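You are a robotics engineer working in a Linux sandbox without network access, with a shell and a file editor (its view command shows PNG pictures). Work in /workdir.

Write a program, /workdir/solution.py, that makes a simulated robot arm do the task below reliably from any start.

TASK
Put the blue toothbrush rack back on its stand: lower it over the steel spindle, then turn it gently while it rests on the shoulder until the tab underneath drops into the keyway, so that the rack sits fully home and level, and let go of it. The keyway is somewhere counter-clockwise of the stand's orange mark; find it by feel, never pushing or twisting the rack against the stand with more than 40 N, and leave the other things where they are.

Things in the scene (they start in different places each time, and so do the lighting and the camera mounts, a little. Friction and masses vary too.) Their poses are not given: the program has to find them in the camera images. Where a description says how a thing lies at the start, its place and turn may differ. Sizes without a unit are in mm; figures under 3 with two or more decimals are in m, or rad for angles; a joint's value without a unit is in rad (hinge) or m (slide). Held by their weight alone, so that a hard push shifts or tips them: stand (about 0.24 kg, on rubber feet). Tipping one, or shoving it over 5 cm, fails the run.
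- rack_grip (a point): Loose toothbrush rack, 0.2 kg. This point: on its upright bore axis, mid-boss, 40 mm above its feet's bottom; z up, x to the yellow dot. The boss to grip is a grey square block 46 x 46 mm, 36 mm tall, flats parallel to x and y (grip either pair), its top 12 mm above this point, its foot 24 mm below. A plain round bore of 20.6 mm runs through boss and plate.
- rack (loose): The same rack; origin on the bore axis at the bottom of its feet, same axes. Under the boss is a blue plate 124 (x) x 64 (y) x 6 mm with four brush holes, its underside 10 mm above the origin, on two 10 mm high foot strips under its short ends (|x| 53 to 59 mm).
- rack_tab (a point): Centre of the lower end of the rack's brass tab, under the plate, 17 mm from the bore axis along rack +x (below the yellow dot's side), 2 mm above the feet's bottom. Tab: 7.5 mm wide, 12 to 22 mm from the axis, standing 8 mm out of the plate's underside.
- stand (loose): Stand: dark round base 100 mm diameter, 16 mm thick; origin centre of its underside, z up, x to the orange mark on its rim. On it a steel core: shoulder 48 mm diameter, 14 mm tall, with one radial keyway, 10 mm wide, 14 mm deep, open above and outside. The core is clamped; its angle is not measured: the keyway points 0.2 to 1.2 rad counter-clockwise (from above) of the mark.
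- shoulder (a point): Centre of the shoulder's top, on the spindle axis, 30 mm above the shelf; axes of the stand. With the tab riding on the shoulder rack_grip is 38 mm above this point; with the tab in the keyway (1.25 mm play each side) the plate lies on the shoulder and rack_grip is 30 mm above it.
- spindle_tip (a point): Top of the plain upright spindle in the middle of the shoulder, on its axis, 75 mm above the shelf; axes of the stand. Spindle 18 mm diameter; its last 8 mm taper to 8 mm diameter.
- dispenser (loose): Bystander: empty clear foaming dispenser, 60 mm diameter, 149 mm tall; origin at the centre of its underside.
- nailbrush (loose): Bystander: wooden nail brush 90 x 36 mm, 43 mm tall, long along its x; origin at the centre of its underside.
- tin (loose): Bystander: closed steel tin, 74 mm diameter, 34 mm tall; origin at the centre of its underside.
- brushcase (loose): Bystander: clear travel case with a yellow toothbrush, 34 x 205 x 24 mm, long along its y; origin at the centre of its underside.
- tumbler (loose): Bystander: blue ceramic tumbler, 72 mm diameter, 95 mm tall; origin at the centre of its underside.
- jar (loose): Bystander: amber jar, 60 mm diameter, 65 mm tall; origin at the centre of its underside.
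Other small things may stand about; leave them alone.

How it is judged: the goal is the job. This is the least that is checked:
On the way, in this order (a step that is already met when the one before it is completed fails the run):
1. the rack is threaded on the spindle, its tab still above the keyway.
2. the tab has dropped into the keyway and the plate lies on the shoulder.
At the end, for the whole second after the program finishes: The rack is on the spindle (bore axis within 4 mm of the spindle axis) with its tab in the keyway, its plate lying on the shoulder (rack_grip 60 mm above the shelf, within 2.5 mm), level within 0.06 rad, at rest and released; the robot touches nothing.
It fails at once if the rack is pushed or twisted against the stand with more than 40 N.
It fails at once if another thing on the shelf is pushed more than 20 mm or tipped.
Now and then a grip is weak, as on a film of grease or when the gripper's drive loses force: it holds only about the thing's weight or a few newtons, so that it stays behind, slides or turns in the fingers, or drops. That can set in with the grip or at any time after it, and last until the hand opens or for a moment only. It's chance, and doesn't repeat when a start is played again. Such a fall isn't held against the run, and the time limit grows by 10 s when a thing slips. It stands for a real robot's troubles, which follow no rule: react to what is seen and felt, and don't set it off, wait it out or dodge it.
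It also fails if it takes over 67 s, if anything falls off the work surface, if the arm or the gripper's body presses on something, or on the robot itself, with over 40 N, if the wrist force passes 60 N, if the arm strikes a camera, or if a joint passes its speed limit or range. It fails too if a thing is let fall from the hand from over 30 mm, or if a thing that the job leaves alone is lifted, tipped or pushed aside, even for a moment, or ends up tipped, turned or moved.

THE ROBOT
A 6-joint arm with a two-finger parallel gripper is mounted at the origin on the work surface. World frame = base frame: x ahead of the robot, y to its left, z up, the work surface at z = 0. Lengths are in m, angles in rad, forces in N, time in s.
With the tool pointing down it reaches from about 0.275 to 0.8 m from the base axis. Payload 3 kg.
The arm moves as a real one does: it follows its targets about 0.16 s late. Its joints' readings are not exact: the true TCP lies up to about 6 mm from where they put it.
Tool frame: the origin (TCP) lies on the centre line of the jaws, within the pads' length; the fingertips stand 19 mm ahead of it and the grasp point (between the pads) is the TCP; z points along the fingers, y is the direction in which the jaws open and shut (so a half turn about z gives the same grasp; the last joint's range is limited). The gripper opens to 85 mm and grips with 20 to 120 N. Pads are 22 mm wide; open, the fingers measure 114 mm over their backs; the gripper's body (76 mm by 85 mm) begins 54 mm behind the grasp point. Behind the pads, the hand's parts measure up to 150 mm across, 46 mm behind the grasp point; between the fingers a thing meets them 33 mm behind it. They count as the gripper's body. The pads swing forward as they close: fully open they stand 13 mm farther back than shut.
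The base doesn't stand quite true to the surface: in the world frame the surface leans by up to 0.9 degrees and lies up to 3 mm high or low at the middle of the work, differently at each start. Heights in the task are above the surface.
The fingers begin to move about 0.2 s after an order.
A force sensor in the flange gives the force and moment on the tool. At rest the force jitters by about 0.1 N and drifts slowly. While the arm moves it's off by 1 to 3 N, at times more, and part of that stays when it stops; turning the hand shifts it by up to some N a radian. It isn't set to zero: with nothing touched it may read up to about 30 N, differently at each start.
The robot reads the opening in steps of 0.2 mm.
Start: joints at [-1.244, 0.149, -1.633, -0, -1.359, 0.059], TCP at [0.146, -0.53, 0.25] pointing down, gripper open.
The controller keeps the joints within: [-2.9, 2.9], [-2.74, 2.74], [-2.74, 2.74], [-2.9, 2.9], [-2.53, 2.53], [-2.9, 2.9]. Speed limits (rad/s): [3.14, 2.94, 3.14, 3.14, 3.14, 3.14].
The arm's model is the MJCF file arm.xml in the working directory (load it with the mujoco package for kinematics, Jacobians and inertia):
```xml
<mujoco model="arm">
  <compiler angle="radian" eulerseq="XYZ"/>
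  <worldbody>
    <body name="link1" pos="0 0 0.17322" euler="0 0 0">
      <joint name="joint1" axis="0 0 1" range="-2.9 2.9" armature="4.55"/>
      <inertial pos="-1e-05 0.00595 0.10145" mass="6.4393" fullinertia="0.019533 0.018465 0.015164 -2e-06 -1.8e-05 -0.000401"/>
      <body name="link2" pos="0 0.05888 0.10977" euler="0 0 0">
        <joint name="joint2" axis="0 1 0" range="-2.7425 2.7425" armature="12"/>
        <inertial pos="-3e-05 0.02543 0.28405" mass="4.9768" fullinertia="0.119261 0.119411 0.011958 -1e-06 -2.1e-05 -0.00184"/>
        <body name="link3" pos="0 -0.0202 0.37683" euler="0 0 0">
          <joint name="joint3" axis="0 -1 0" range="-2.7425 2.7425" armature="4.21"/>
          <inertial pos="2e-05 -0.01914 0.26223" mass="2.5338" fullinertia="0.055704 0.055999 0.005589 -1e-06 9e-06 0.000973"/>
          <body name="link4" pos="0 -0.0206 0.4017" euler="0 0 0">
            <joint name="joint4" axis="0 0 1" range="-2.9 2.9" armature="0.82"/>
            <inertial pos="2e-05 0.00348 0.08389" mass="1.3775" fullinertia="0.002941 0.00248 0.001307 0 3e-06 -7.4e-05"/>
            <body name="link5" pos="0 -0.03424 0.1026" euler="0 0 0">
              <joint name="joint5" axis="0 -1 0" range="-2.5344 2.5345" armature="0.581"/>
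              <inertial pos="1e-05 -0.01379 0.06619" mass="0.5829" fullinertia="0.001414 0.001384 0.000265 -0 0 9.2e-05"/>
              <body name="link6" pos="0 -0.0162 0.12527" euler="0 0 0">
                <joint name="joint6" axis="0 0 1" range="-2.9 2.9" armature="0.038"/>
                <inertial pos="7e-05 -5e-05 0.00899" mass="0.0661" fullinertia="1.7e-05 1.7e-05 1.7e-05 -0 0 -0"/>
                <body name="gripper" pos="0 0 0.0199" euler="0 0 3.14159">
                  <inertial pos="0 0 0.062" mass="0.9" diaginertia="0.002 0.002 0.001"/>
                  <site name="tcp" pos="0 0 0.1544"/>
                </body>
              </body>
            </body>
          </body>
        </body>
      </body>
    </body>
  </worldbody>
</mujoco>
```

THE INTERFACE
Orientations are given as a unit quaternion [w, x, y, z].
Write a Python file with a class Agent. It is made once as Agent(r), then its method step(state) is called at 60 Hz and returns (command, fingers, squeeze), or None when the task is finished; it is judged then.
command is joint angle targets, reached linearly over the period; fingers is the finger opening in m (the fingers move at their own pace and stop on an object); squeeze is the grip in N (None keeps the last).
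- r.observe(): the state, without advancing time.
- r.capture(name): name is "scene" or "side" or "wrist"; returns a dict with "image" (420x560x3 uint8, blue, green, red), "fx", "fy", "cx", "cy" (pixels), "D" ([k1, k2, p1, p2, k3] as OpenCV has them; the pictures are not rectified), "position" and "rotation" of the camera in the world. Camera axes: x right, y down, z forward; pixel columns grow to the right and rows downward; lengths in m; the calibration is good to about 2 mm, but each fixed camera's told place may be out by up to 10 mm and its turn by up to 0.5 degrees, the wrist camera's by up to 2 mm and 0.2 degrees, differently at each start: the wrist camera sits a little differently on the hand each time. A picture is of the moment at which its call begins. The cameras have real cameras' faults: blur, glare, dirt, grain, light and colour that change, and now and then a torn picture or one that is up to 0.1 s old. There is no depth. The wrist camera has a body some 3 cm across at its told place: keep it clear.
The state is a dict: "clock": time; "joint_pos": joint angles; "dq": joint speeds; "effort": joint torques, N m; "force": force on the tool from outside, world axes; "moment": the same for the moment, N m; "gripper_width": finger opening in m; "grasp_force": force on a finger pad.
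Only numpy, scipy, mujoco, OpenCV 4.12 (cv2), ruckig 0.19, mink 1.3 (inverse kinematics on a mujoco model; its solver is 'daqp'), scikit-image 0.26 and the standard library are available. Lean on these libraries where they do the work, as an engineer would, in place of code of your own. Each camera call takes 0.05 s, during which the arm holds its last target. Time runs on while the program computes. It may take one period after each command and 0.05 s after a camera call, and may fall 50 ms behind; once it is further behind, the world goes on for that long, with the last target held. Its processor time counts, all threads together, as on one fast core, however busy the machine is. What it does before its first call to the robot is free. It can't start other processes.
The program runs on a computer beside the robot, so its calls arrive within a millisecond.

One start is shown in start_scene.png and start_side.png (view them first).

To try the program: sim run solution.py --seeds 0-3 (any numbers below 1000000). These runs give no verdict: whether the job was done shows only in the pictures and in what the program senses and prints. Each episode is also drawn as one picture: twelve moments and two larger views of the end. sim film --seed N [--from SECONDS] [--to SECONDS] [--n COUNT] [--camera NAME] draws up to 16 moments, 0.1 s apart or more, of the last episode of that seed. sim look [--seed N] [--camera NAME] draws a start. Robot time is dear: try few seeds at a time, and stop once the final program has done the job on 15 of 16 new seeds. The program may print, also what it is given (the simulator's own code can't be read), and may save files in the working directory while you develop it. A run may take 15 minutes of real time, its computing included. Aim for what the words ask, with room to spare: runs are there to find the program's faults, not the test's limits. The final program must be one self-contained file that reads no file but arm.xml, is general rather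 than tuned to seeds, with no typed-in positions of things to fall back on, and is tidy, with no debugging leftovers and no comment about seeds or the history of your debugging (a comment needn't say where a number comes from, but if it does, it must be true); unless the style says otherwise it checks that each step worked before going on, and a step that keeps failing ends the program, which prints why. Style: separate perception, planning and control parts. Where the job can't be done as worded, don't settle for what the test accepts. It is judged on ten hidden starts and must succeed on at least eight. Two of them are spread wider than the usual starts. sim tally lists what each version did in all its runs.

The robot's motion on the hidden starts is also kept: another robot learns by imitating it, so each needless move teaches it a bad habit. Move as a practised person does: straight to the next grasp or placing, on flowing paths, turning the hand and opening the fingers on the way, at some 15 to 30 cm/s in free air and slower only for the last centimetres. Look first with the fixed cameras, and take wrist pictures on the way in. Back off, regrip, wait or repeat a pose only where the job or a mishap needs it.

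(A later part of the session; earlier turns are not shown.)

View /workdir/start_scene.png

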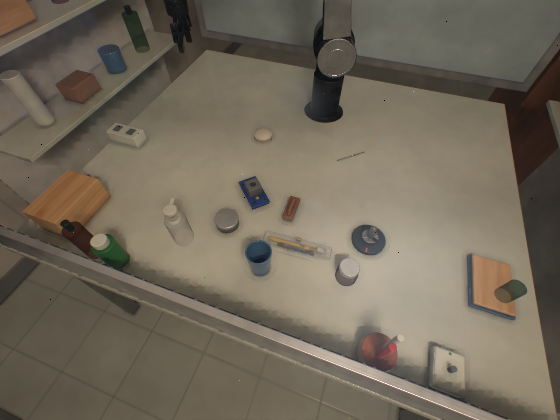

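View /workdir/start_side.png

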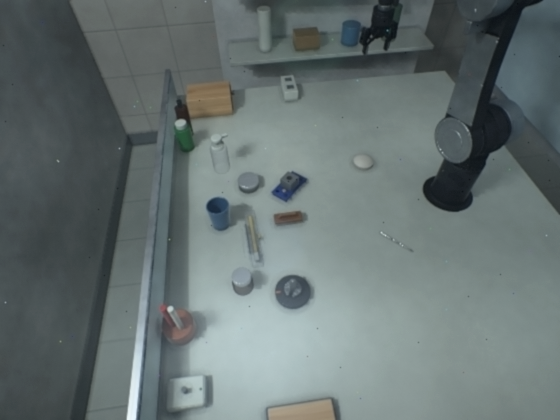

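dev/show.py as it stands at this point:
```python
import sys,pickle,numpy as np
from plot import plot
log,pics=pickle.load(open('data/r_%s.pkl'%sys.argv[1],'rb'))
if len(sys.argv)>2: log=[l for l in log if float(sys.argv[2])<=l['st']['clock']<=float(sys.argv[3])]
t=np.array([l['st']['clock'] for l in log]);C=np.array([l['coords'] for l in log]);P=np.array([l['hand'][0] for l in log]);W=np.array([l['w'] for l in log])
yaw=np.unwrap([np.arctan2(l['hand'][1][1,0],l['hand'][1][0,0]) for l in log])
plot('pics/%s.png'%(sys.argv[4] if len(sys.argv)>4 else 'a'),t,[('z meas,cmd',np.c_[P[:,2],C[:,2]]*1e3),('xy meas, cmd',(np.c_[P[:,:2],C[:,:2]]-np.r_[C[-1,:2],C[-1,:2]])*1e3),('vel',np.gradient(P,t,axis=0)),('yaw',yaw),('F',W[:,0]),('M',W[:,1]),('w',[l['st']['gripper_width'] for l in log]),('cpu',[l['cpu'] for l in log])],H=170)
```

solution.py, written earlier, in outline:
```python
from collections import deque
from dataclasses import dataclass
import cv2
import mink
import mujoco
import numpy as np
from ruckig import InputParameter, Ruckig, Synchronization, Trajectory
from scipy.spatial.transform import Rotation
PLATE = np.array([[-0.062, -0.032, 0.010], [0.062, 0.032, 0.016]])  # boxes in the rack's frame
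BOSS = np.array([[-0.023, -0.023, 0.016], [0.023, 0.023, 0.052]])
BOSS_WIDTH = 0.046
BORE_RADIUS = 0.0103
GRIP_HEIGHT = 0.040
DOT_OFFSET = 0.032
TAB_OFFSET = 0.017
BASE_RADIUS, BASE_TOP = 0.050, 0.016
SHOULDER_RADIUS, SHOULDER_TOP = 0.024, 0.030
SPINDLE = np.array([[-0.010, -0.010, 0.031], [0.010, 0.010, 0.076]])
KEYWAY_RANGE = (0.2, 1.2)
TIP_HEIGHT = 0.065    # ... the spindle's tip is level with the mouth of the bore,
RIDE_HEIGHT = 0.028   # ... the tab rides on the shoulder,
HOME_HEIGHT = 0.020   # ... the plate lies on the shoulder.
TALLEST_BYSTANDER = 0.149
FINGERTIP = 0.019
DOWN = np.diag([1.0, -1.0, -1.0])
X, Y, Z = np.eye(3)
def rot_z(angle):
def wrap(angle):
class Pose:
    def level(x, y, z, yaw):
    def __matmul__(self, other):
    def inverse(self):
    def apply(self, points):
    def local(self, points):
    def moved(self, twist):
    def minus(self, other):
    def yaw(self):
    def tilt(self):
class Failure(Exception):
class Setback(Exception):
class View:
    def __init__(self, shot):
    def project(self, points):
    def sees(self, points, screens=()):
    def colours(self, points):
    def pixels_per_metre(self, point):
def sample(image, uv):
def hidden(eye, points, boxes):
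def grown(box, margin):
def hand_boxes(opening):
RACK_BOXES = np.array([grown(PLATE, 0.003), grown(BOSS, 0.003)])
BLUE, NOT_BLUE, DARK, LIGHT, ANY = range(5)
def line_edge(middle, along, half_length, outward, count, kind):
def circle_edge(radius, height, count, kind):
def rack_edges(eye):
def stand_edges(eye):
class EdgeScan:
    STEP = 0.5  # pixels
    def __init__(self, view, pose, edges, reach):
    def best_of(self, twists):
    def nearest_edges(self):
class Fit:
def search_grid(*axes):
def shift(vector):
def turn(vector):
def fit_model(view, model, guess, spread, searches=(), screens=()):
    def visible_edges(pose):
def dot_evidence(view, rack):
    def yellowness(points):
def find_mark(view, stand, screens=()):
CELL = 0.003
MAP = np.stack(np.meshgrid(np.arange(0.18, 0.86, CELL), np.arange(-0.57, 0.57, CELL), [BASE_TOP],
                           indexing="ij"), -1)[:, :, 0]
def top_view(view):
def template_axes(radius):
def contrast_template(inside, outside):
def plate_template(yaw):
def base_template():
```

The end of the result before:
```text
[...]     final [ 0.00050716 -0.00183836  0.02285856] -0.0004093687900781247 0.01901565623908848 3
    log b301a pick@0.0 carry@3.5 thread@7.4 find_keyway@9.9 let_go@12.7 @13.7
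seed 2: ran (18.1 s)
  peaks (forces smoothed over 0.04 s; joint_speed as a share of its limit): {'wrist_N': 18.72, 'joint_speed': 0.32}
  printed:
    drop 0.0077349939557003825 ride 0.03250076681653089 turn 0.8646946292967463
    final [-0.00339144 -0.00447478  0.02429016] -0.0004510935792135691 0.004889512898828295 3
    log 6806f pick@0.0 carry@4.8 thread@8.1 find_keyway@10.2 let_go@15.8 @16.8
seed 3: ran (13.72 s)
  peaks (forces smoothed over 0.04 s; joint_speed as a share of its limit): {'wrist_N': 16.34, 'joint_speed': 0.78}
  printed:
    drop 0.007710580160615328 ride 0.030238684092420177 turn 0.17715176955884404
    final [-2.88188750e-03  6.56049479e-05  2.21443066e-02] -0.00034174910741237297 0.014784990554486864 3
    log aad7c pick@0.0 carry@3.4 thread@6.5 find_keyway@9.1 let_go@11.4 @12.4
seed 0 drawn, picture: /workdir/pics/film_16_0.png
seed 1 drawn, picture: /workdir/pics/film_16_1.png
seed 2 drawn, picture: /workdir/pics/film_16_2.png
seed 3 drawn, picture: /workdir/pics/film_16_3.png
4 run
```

```bash
cd /workdir; python dev/show.py 6806f 7.8 17 a; python dev/show.py b301a 0 14 b
```

View /workdir/pics/a.png

View /workdir/pics/b.png

View /workdir/pics/film_16_2.png

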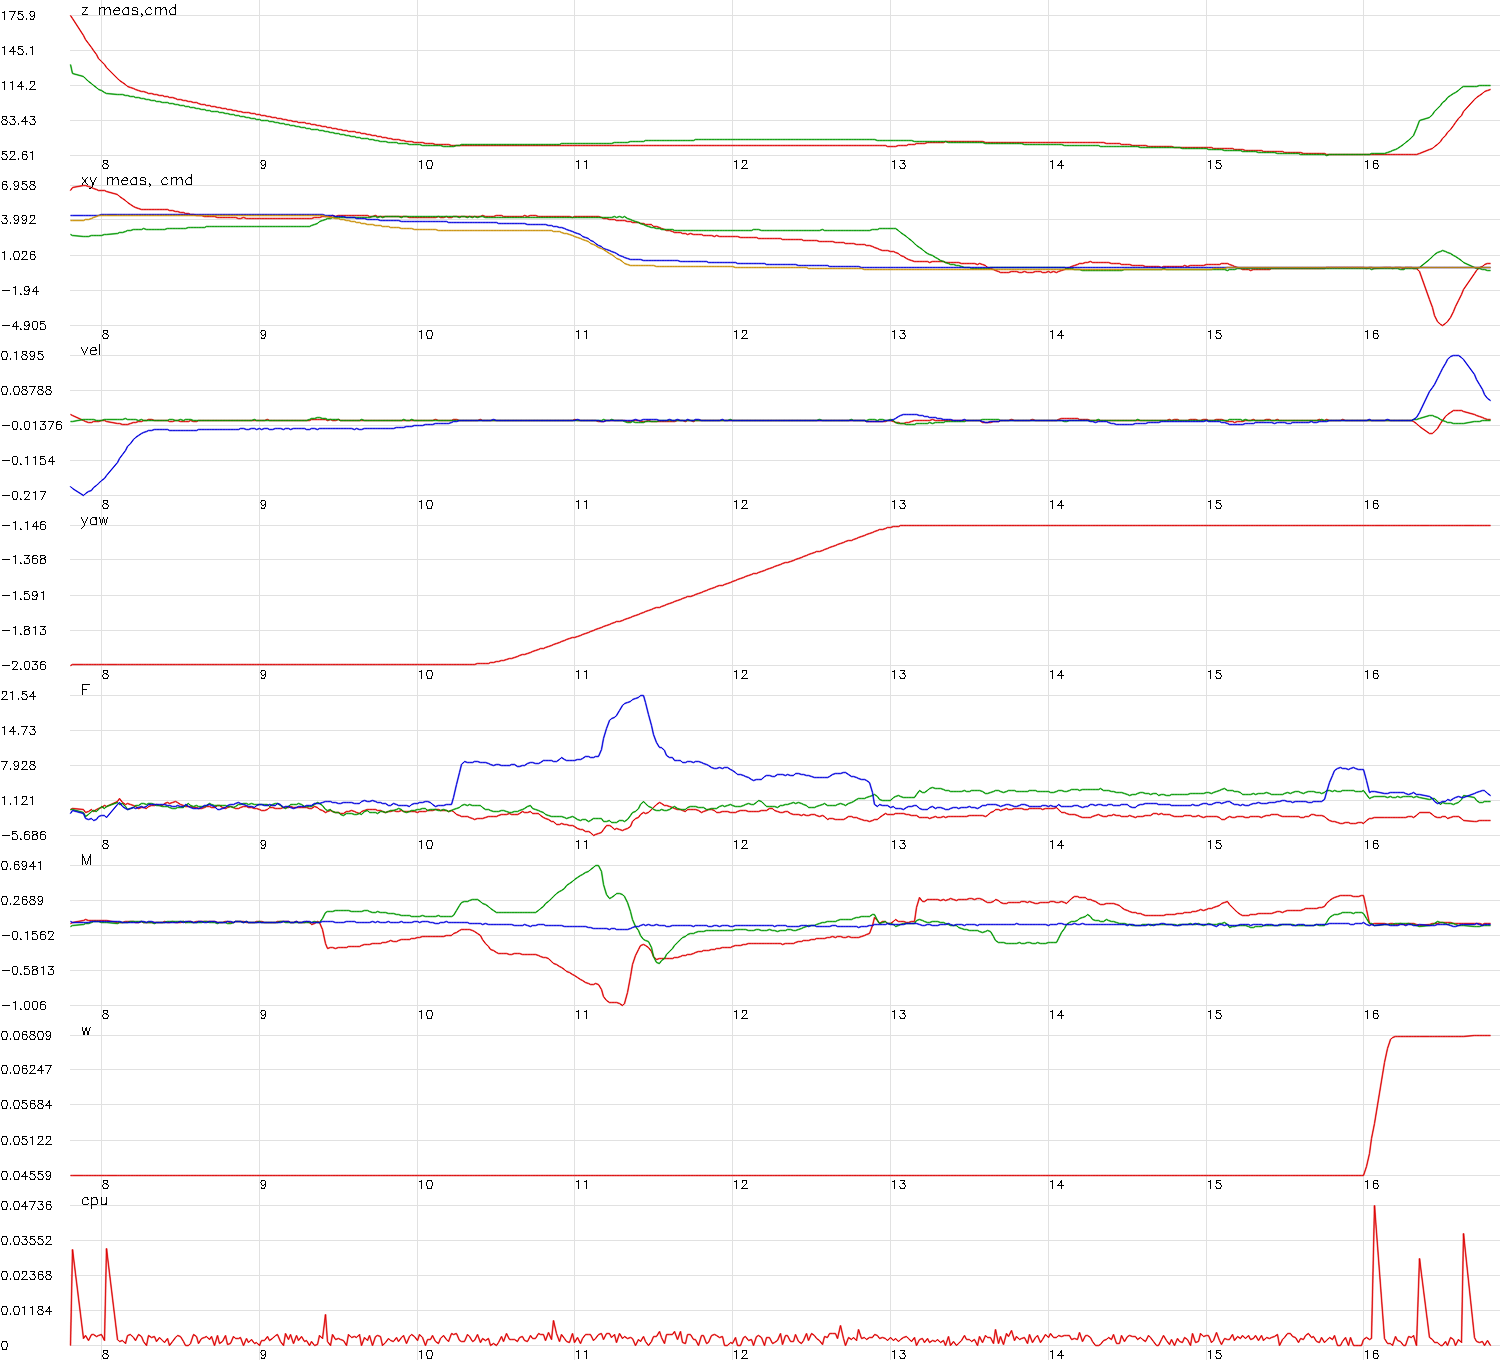

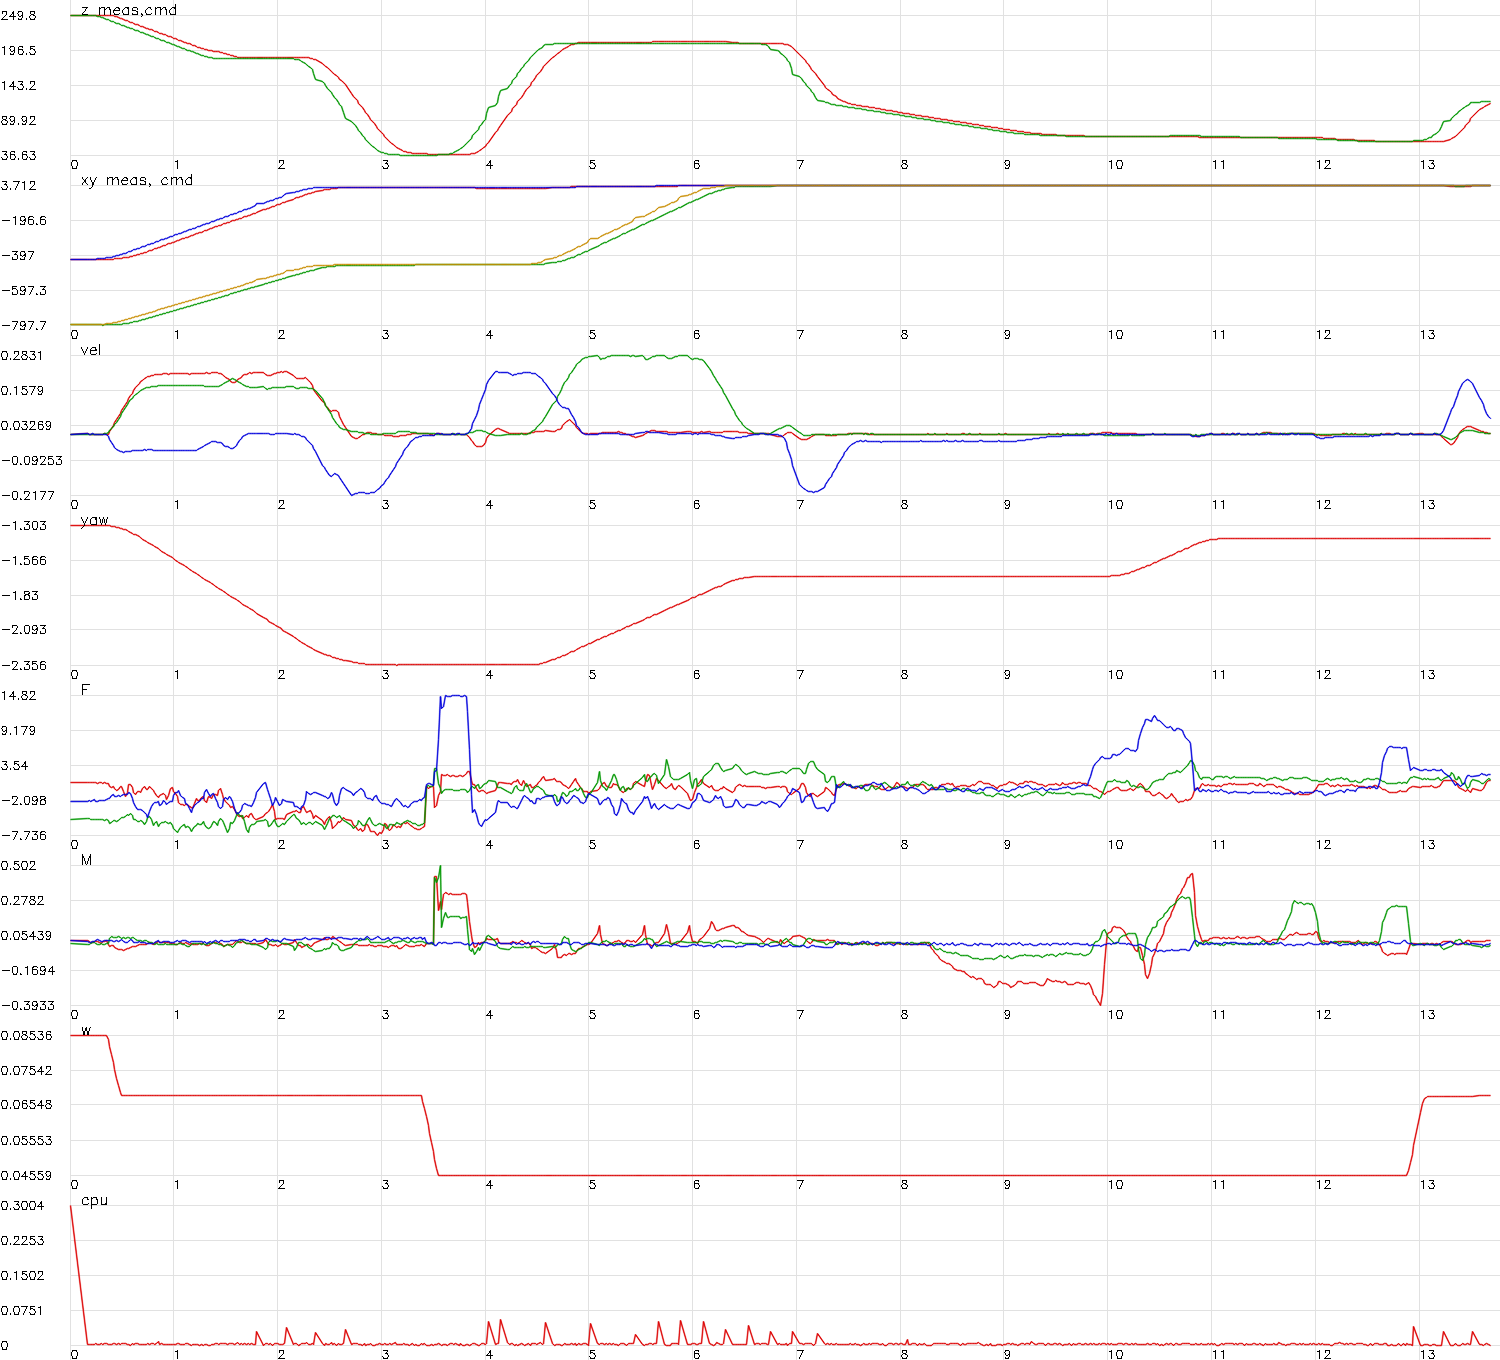

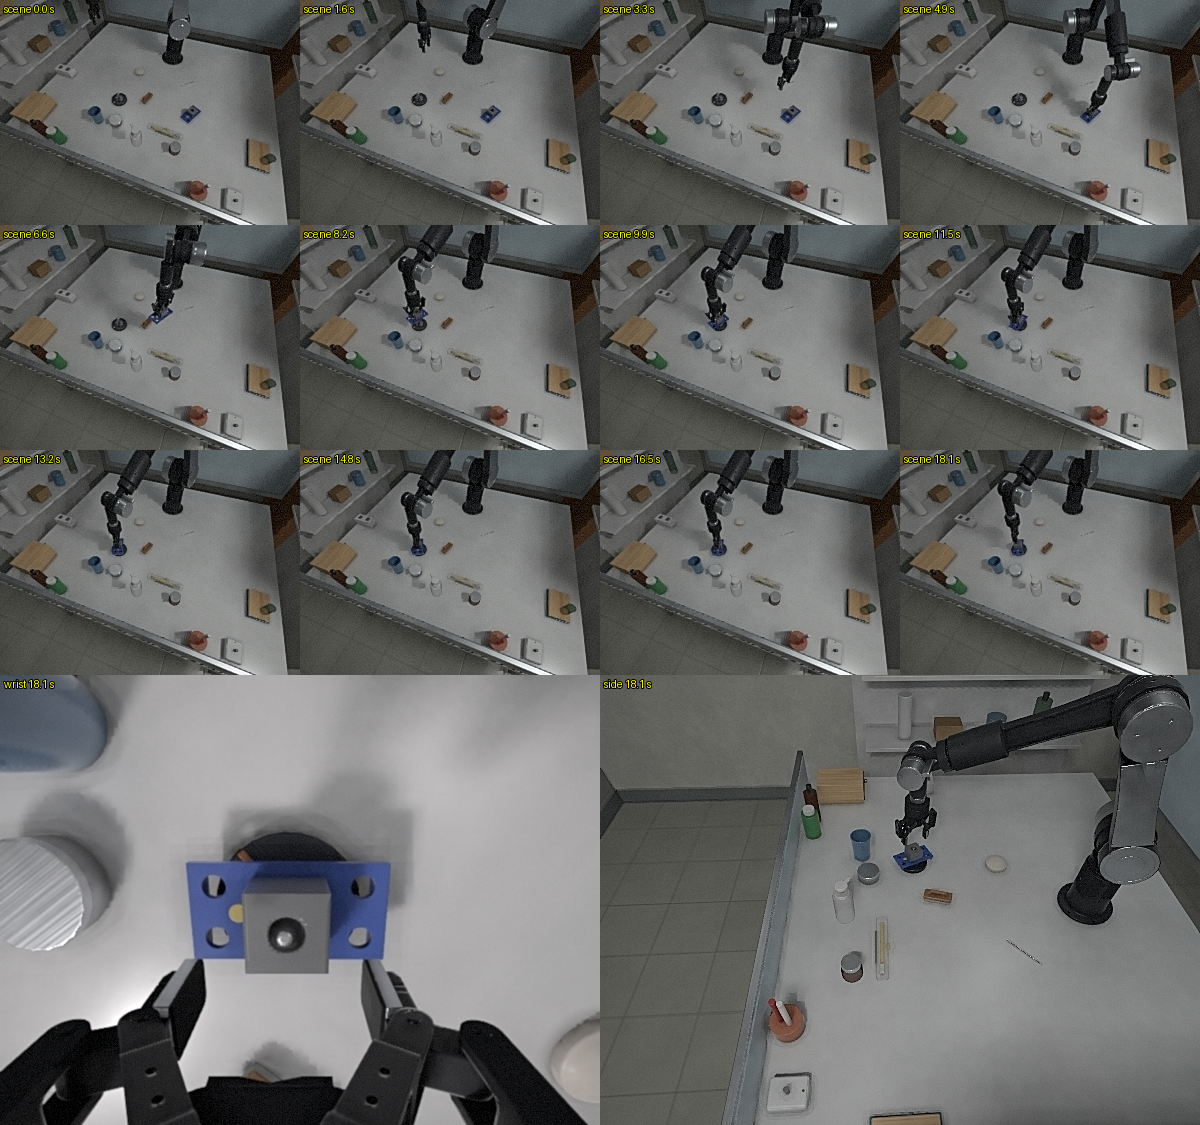

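```bash
cd /workdir; cat > dev/st.py <<'E'
import sys;sys.path.insert(0,'/workdir')
import solution as S
from solution import *
import pickle,glob
np.set_printoptions(precision=1,suppress=True,linewidth=170)
rows=[];fing=[]
for f in sorted(glob.glob('data/r_*')):
    log,pics=pickle.load(open(f,'rb'));arm=Arm();arm.sense(pics[2][2]);mount=arm.hand.inverse()@View(pics[2][1]).pose
    fing.append(cv2.resize(pics[2][1]['image'][250:380,90:470],None,fx=4,fy=4,interpolation=cv2.INTER_CUBIC))
    t=np.array([l['st']['clock'] for l in log]);zt=log[-1]['rack'][0][2]-.02;sp=log[-1]['stand'];print(f,'true z',zt*1e3,sp*1e3,'rack z0',[l['rack'][0][2]*1e3 for l in log if l['ph']=='pick'][-1],'held',[l['held'][0]*1e3 for l in log if l['ph']=='thread'][0]);tiles=[]
    for n,p,st in pics[3:]:
        l=log[np.searchsorted(t,st['clock'])]
        if l['ph']!='carry':continue
        v=View(p);hand=v.pose@mount.inverse();v.screens=[(hand,hand_boxes(st['gripper_width']))];sc=[(hand@Pose(*l['held']),RACK_BOXES)]
        g=Pose(np.r_[sp[:2],zt],np.eye(3))
        fit=fit_model(v,stand_edges,g,(.015,.015,.015,.005,.005,.001),[Perception.NARROW],sc)
        if not fit: continue
        print('  %.1f'%st['clock'],(hand.p-g.p)*1e3,'fit',(fit.pose.p-g.p)*1e3,fit.matched,'%.2f'%fit.share,np.sqrt(np.diag(fit.covariance))[:3]*1e3,'est',(l['stand']-g.p)*1e3,'mark %.2f %.2f'%find_mark(v,fit.pose,sc))
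        fit=fit_model(v,stand_edges,g,(.015,.015,.0001,.005,.005,.001),[],sc)
        c=v.project(g.p+Z*.016).astype(int);im=cv2.getRectSubPix(v.image,(150,150),(c[0]+.5,c[1]+.5));im=cv2.resize(im,None,fx=4,fy=4,interpolation=cv2.INTER_CUBIC)
        e=stand_edges(fit.pose.local(v.pose.p))
        for u in v.project(fit.pose.apply(e[:,:3])): cv2.circle(im,tuple(np.rint((u-c+74.5)*4-.5).astype(int).tolist()),1,(0,255,0),-1)
        tiles.append((fit.matched,im))
    k=int(np.argmax([a for a,b in tiles]));rows.append(np.hstack([tiles[i][1] for i in (k,-3,-1)]))
cv2.imwrite('pics/a.png',np.vstack(rows[:3]));cv2.imwrite('pics/b.png',np.vstack(fing[:3]))
E
python dev/st.py
```

View /workdir/pics/a.png

View /workdir/pics/b.png

```text
data/r_6806f.pkl true z -7.435812340036013 [ 540.8 -201.   -11.7] rack z0 -3.6019200114486627 held [ 1.4 -0.2 40.4]
  6.7 [-21.9 225.8 214.6] fit [-0.7 -3.8 -1.2] 18 1.00 [ 2.7  3.7 10.7] est [4.2 6.4 7.4] mark 0.00 0.00
  7.0 [-17.8 165.7 215.1] fit [ 0.7 -4.1 -8.6] 51 0.86 [0.5 0.7 2.3] est [ 0.2 -3.5 -6.2] mark -0.46 0.60
  7.2 [-10.9 105.8 215.4] fit [-0.2 -2.5 -6.1] 78 0.82 [0.4 0.3 1.9] est [-0.1 -2.6 -6.1] mark -0.44 0.65
  7.4 [ -6.2  48.  215.4] fit [-0.3 -1.5 -5.6] 76 0.84 [0.3 0.2 2. ] est [-0.3 -1.7 -5.6] mark -0.43 0.75
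  7.6 [ -4.6  10.2 209.7] fit [-0.1 -0.6 -4.6] 54 0.95 [0.4 0.4 2.4] est [-0.2 -0.9 -5.2] mark -0.44 0.65
  7.8 [  2.6  -0.9 180.1] fit [-0.  -0.3 -3.9] 40 0.89 [0.4 0.5 2.7] est [-0.1 -0.6 -5. ] mark 0.00 0.00
  8.0 [  2.3  -0.8 136.9] fit [-0.   0.1  0.9] 28 0.78 [0.3 0.4 3. ] est [ 0.   0.  -4.3] mark 0.00 0.00
data/r_6dbec.pkl true z -1.5797187919231945 [482.1 -47.6  -7.7] rack z0 -0.5431392327404716 held [ 0.8 -0.  40.3]
  5.9 [-20.1 186.9 205.8] fit [ 2.7 -0.8 -9.7] 20 0.80 [0.9 1.9 9. ] est [0.1 0.2 1.5] mark 0.00 0.00
  6.1 [-16.3 144.5 205.8] fit [ 1.4 -0.  -7. ] 56 0.74 [0.3 0.6 2. ] est [ 1.6  0.2 -6. ] mark 0.23 0.47
  6.3 [-11.6 101.4 206. ] fit [ 0.2  0.2 -6.5] 73 0.94 [0.4 0.5 2. ] est [ 0.6  0.3 -6.1] mark 0.23 0.56
  6.6 [ -8.8  64.2 206. ] fit [-0.6 -0.4 -6.8] 50 0.98 [0.5 0.6 2.4] est [ 0.   0.  -6.1] mark 0.00 0.00
data/r_aad7c.pkl true z -6.906979539227882 [430.3 227.6  -9.1] rack z0 -8.22011400160931 held [ 0.1 -0.9 41.1]
  5.2 [  35.6 -249.7  211.9] fit [-7.8  5.6 -7. ] 48 0.79 [0.8 2.4 2.8] est [-7.   2.9 -3.9] mark -0.28 0.66
  6.0 [  0.4 -30.  209.9] fit [-0.4 -0.1  7.7] 25 1.00 [0.5 1.2 8. ] est [-7.   2.9 -3.9] mark 0.00 0.00
  6.2 [ -3.7  -2.3 189.9] fit [-0.1 -0.  -2.6] 39 0.85 [0.4 0.5 3. ] est [-0.2 -0.  -2.7] mark 0.00 0.00
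  6.5 [ -6.9   2.  146.5] fit [-0.  -0.  -0.9] 32 0.80 [0.4 0.4 3. ] est [ 0.   0.  -2.1] mark 0.00 0.00
data/r_b301a.pkl true z -3.711342297020692 [567.9 268.6  -6.6] rack z0 -3.365318490592905 held [ 1.5 -1.6 40.9]
  6.3 [ -0.2 -19.2 212.4] fit [ 0.4  0.1 -3.3] 28 0.80 [0.4 0.8 4.1] est [ 3.8 -4.3  3.7] mark 0.00 0.00
  6.5 [  1.6  -4.2 209.9] fit [ 0.1  0.  -2.9] 42 0.88 [0.3 0.6 2.8] est [ 0.1 -0.2 -1.6] mark 0.00 0.00
  6.8 [  2.1  -3.4 209.7] fit [ 0.2  0.  -3. ] 45 0.94 [0.3 0.6 2.8] est [ 0.1 -0.1 -2.2] mark 0.00 0.00
  7.0 [  1.6   1.3 204. ] fit [ 0.2  0.  -3.2] 49 0.98 [0.3 0.5 2.6] est [ 0.2 -0.1 -2.6] mark 0.00 0.00
  7.2 [ -0.9   1.8 160.2] fit [-0.   0.1 -3.3] 37 0.90 [0.3 0.4 2.3] est [ 0.   0.  -2.9] mark 0.00 0.00
```

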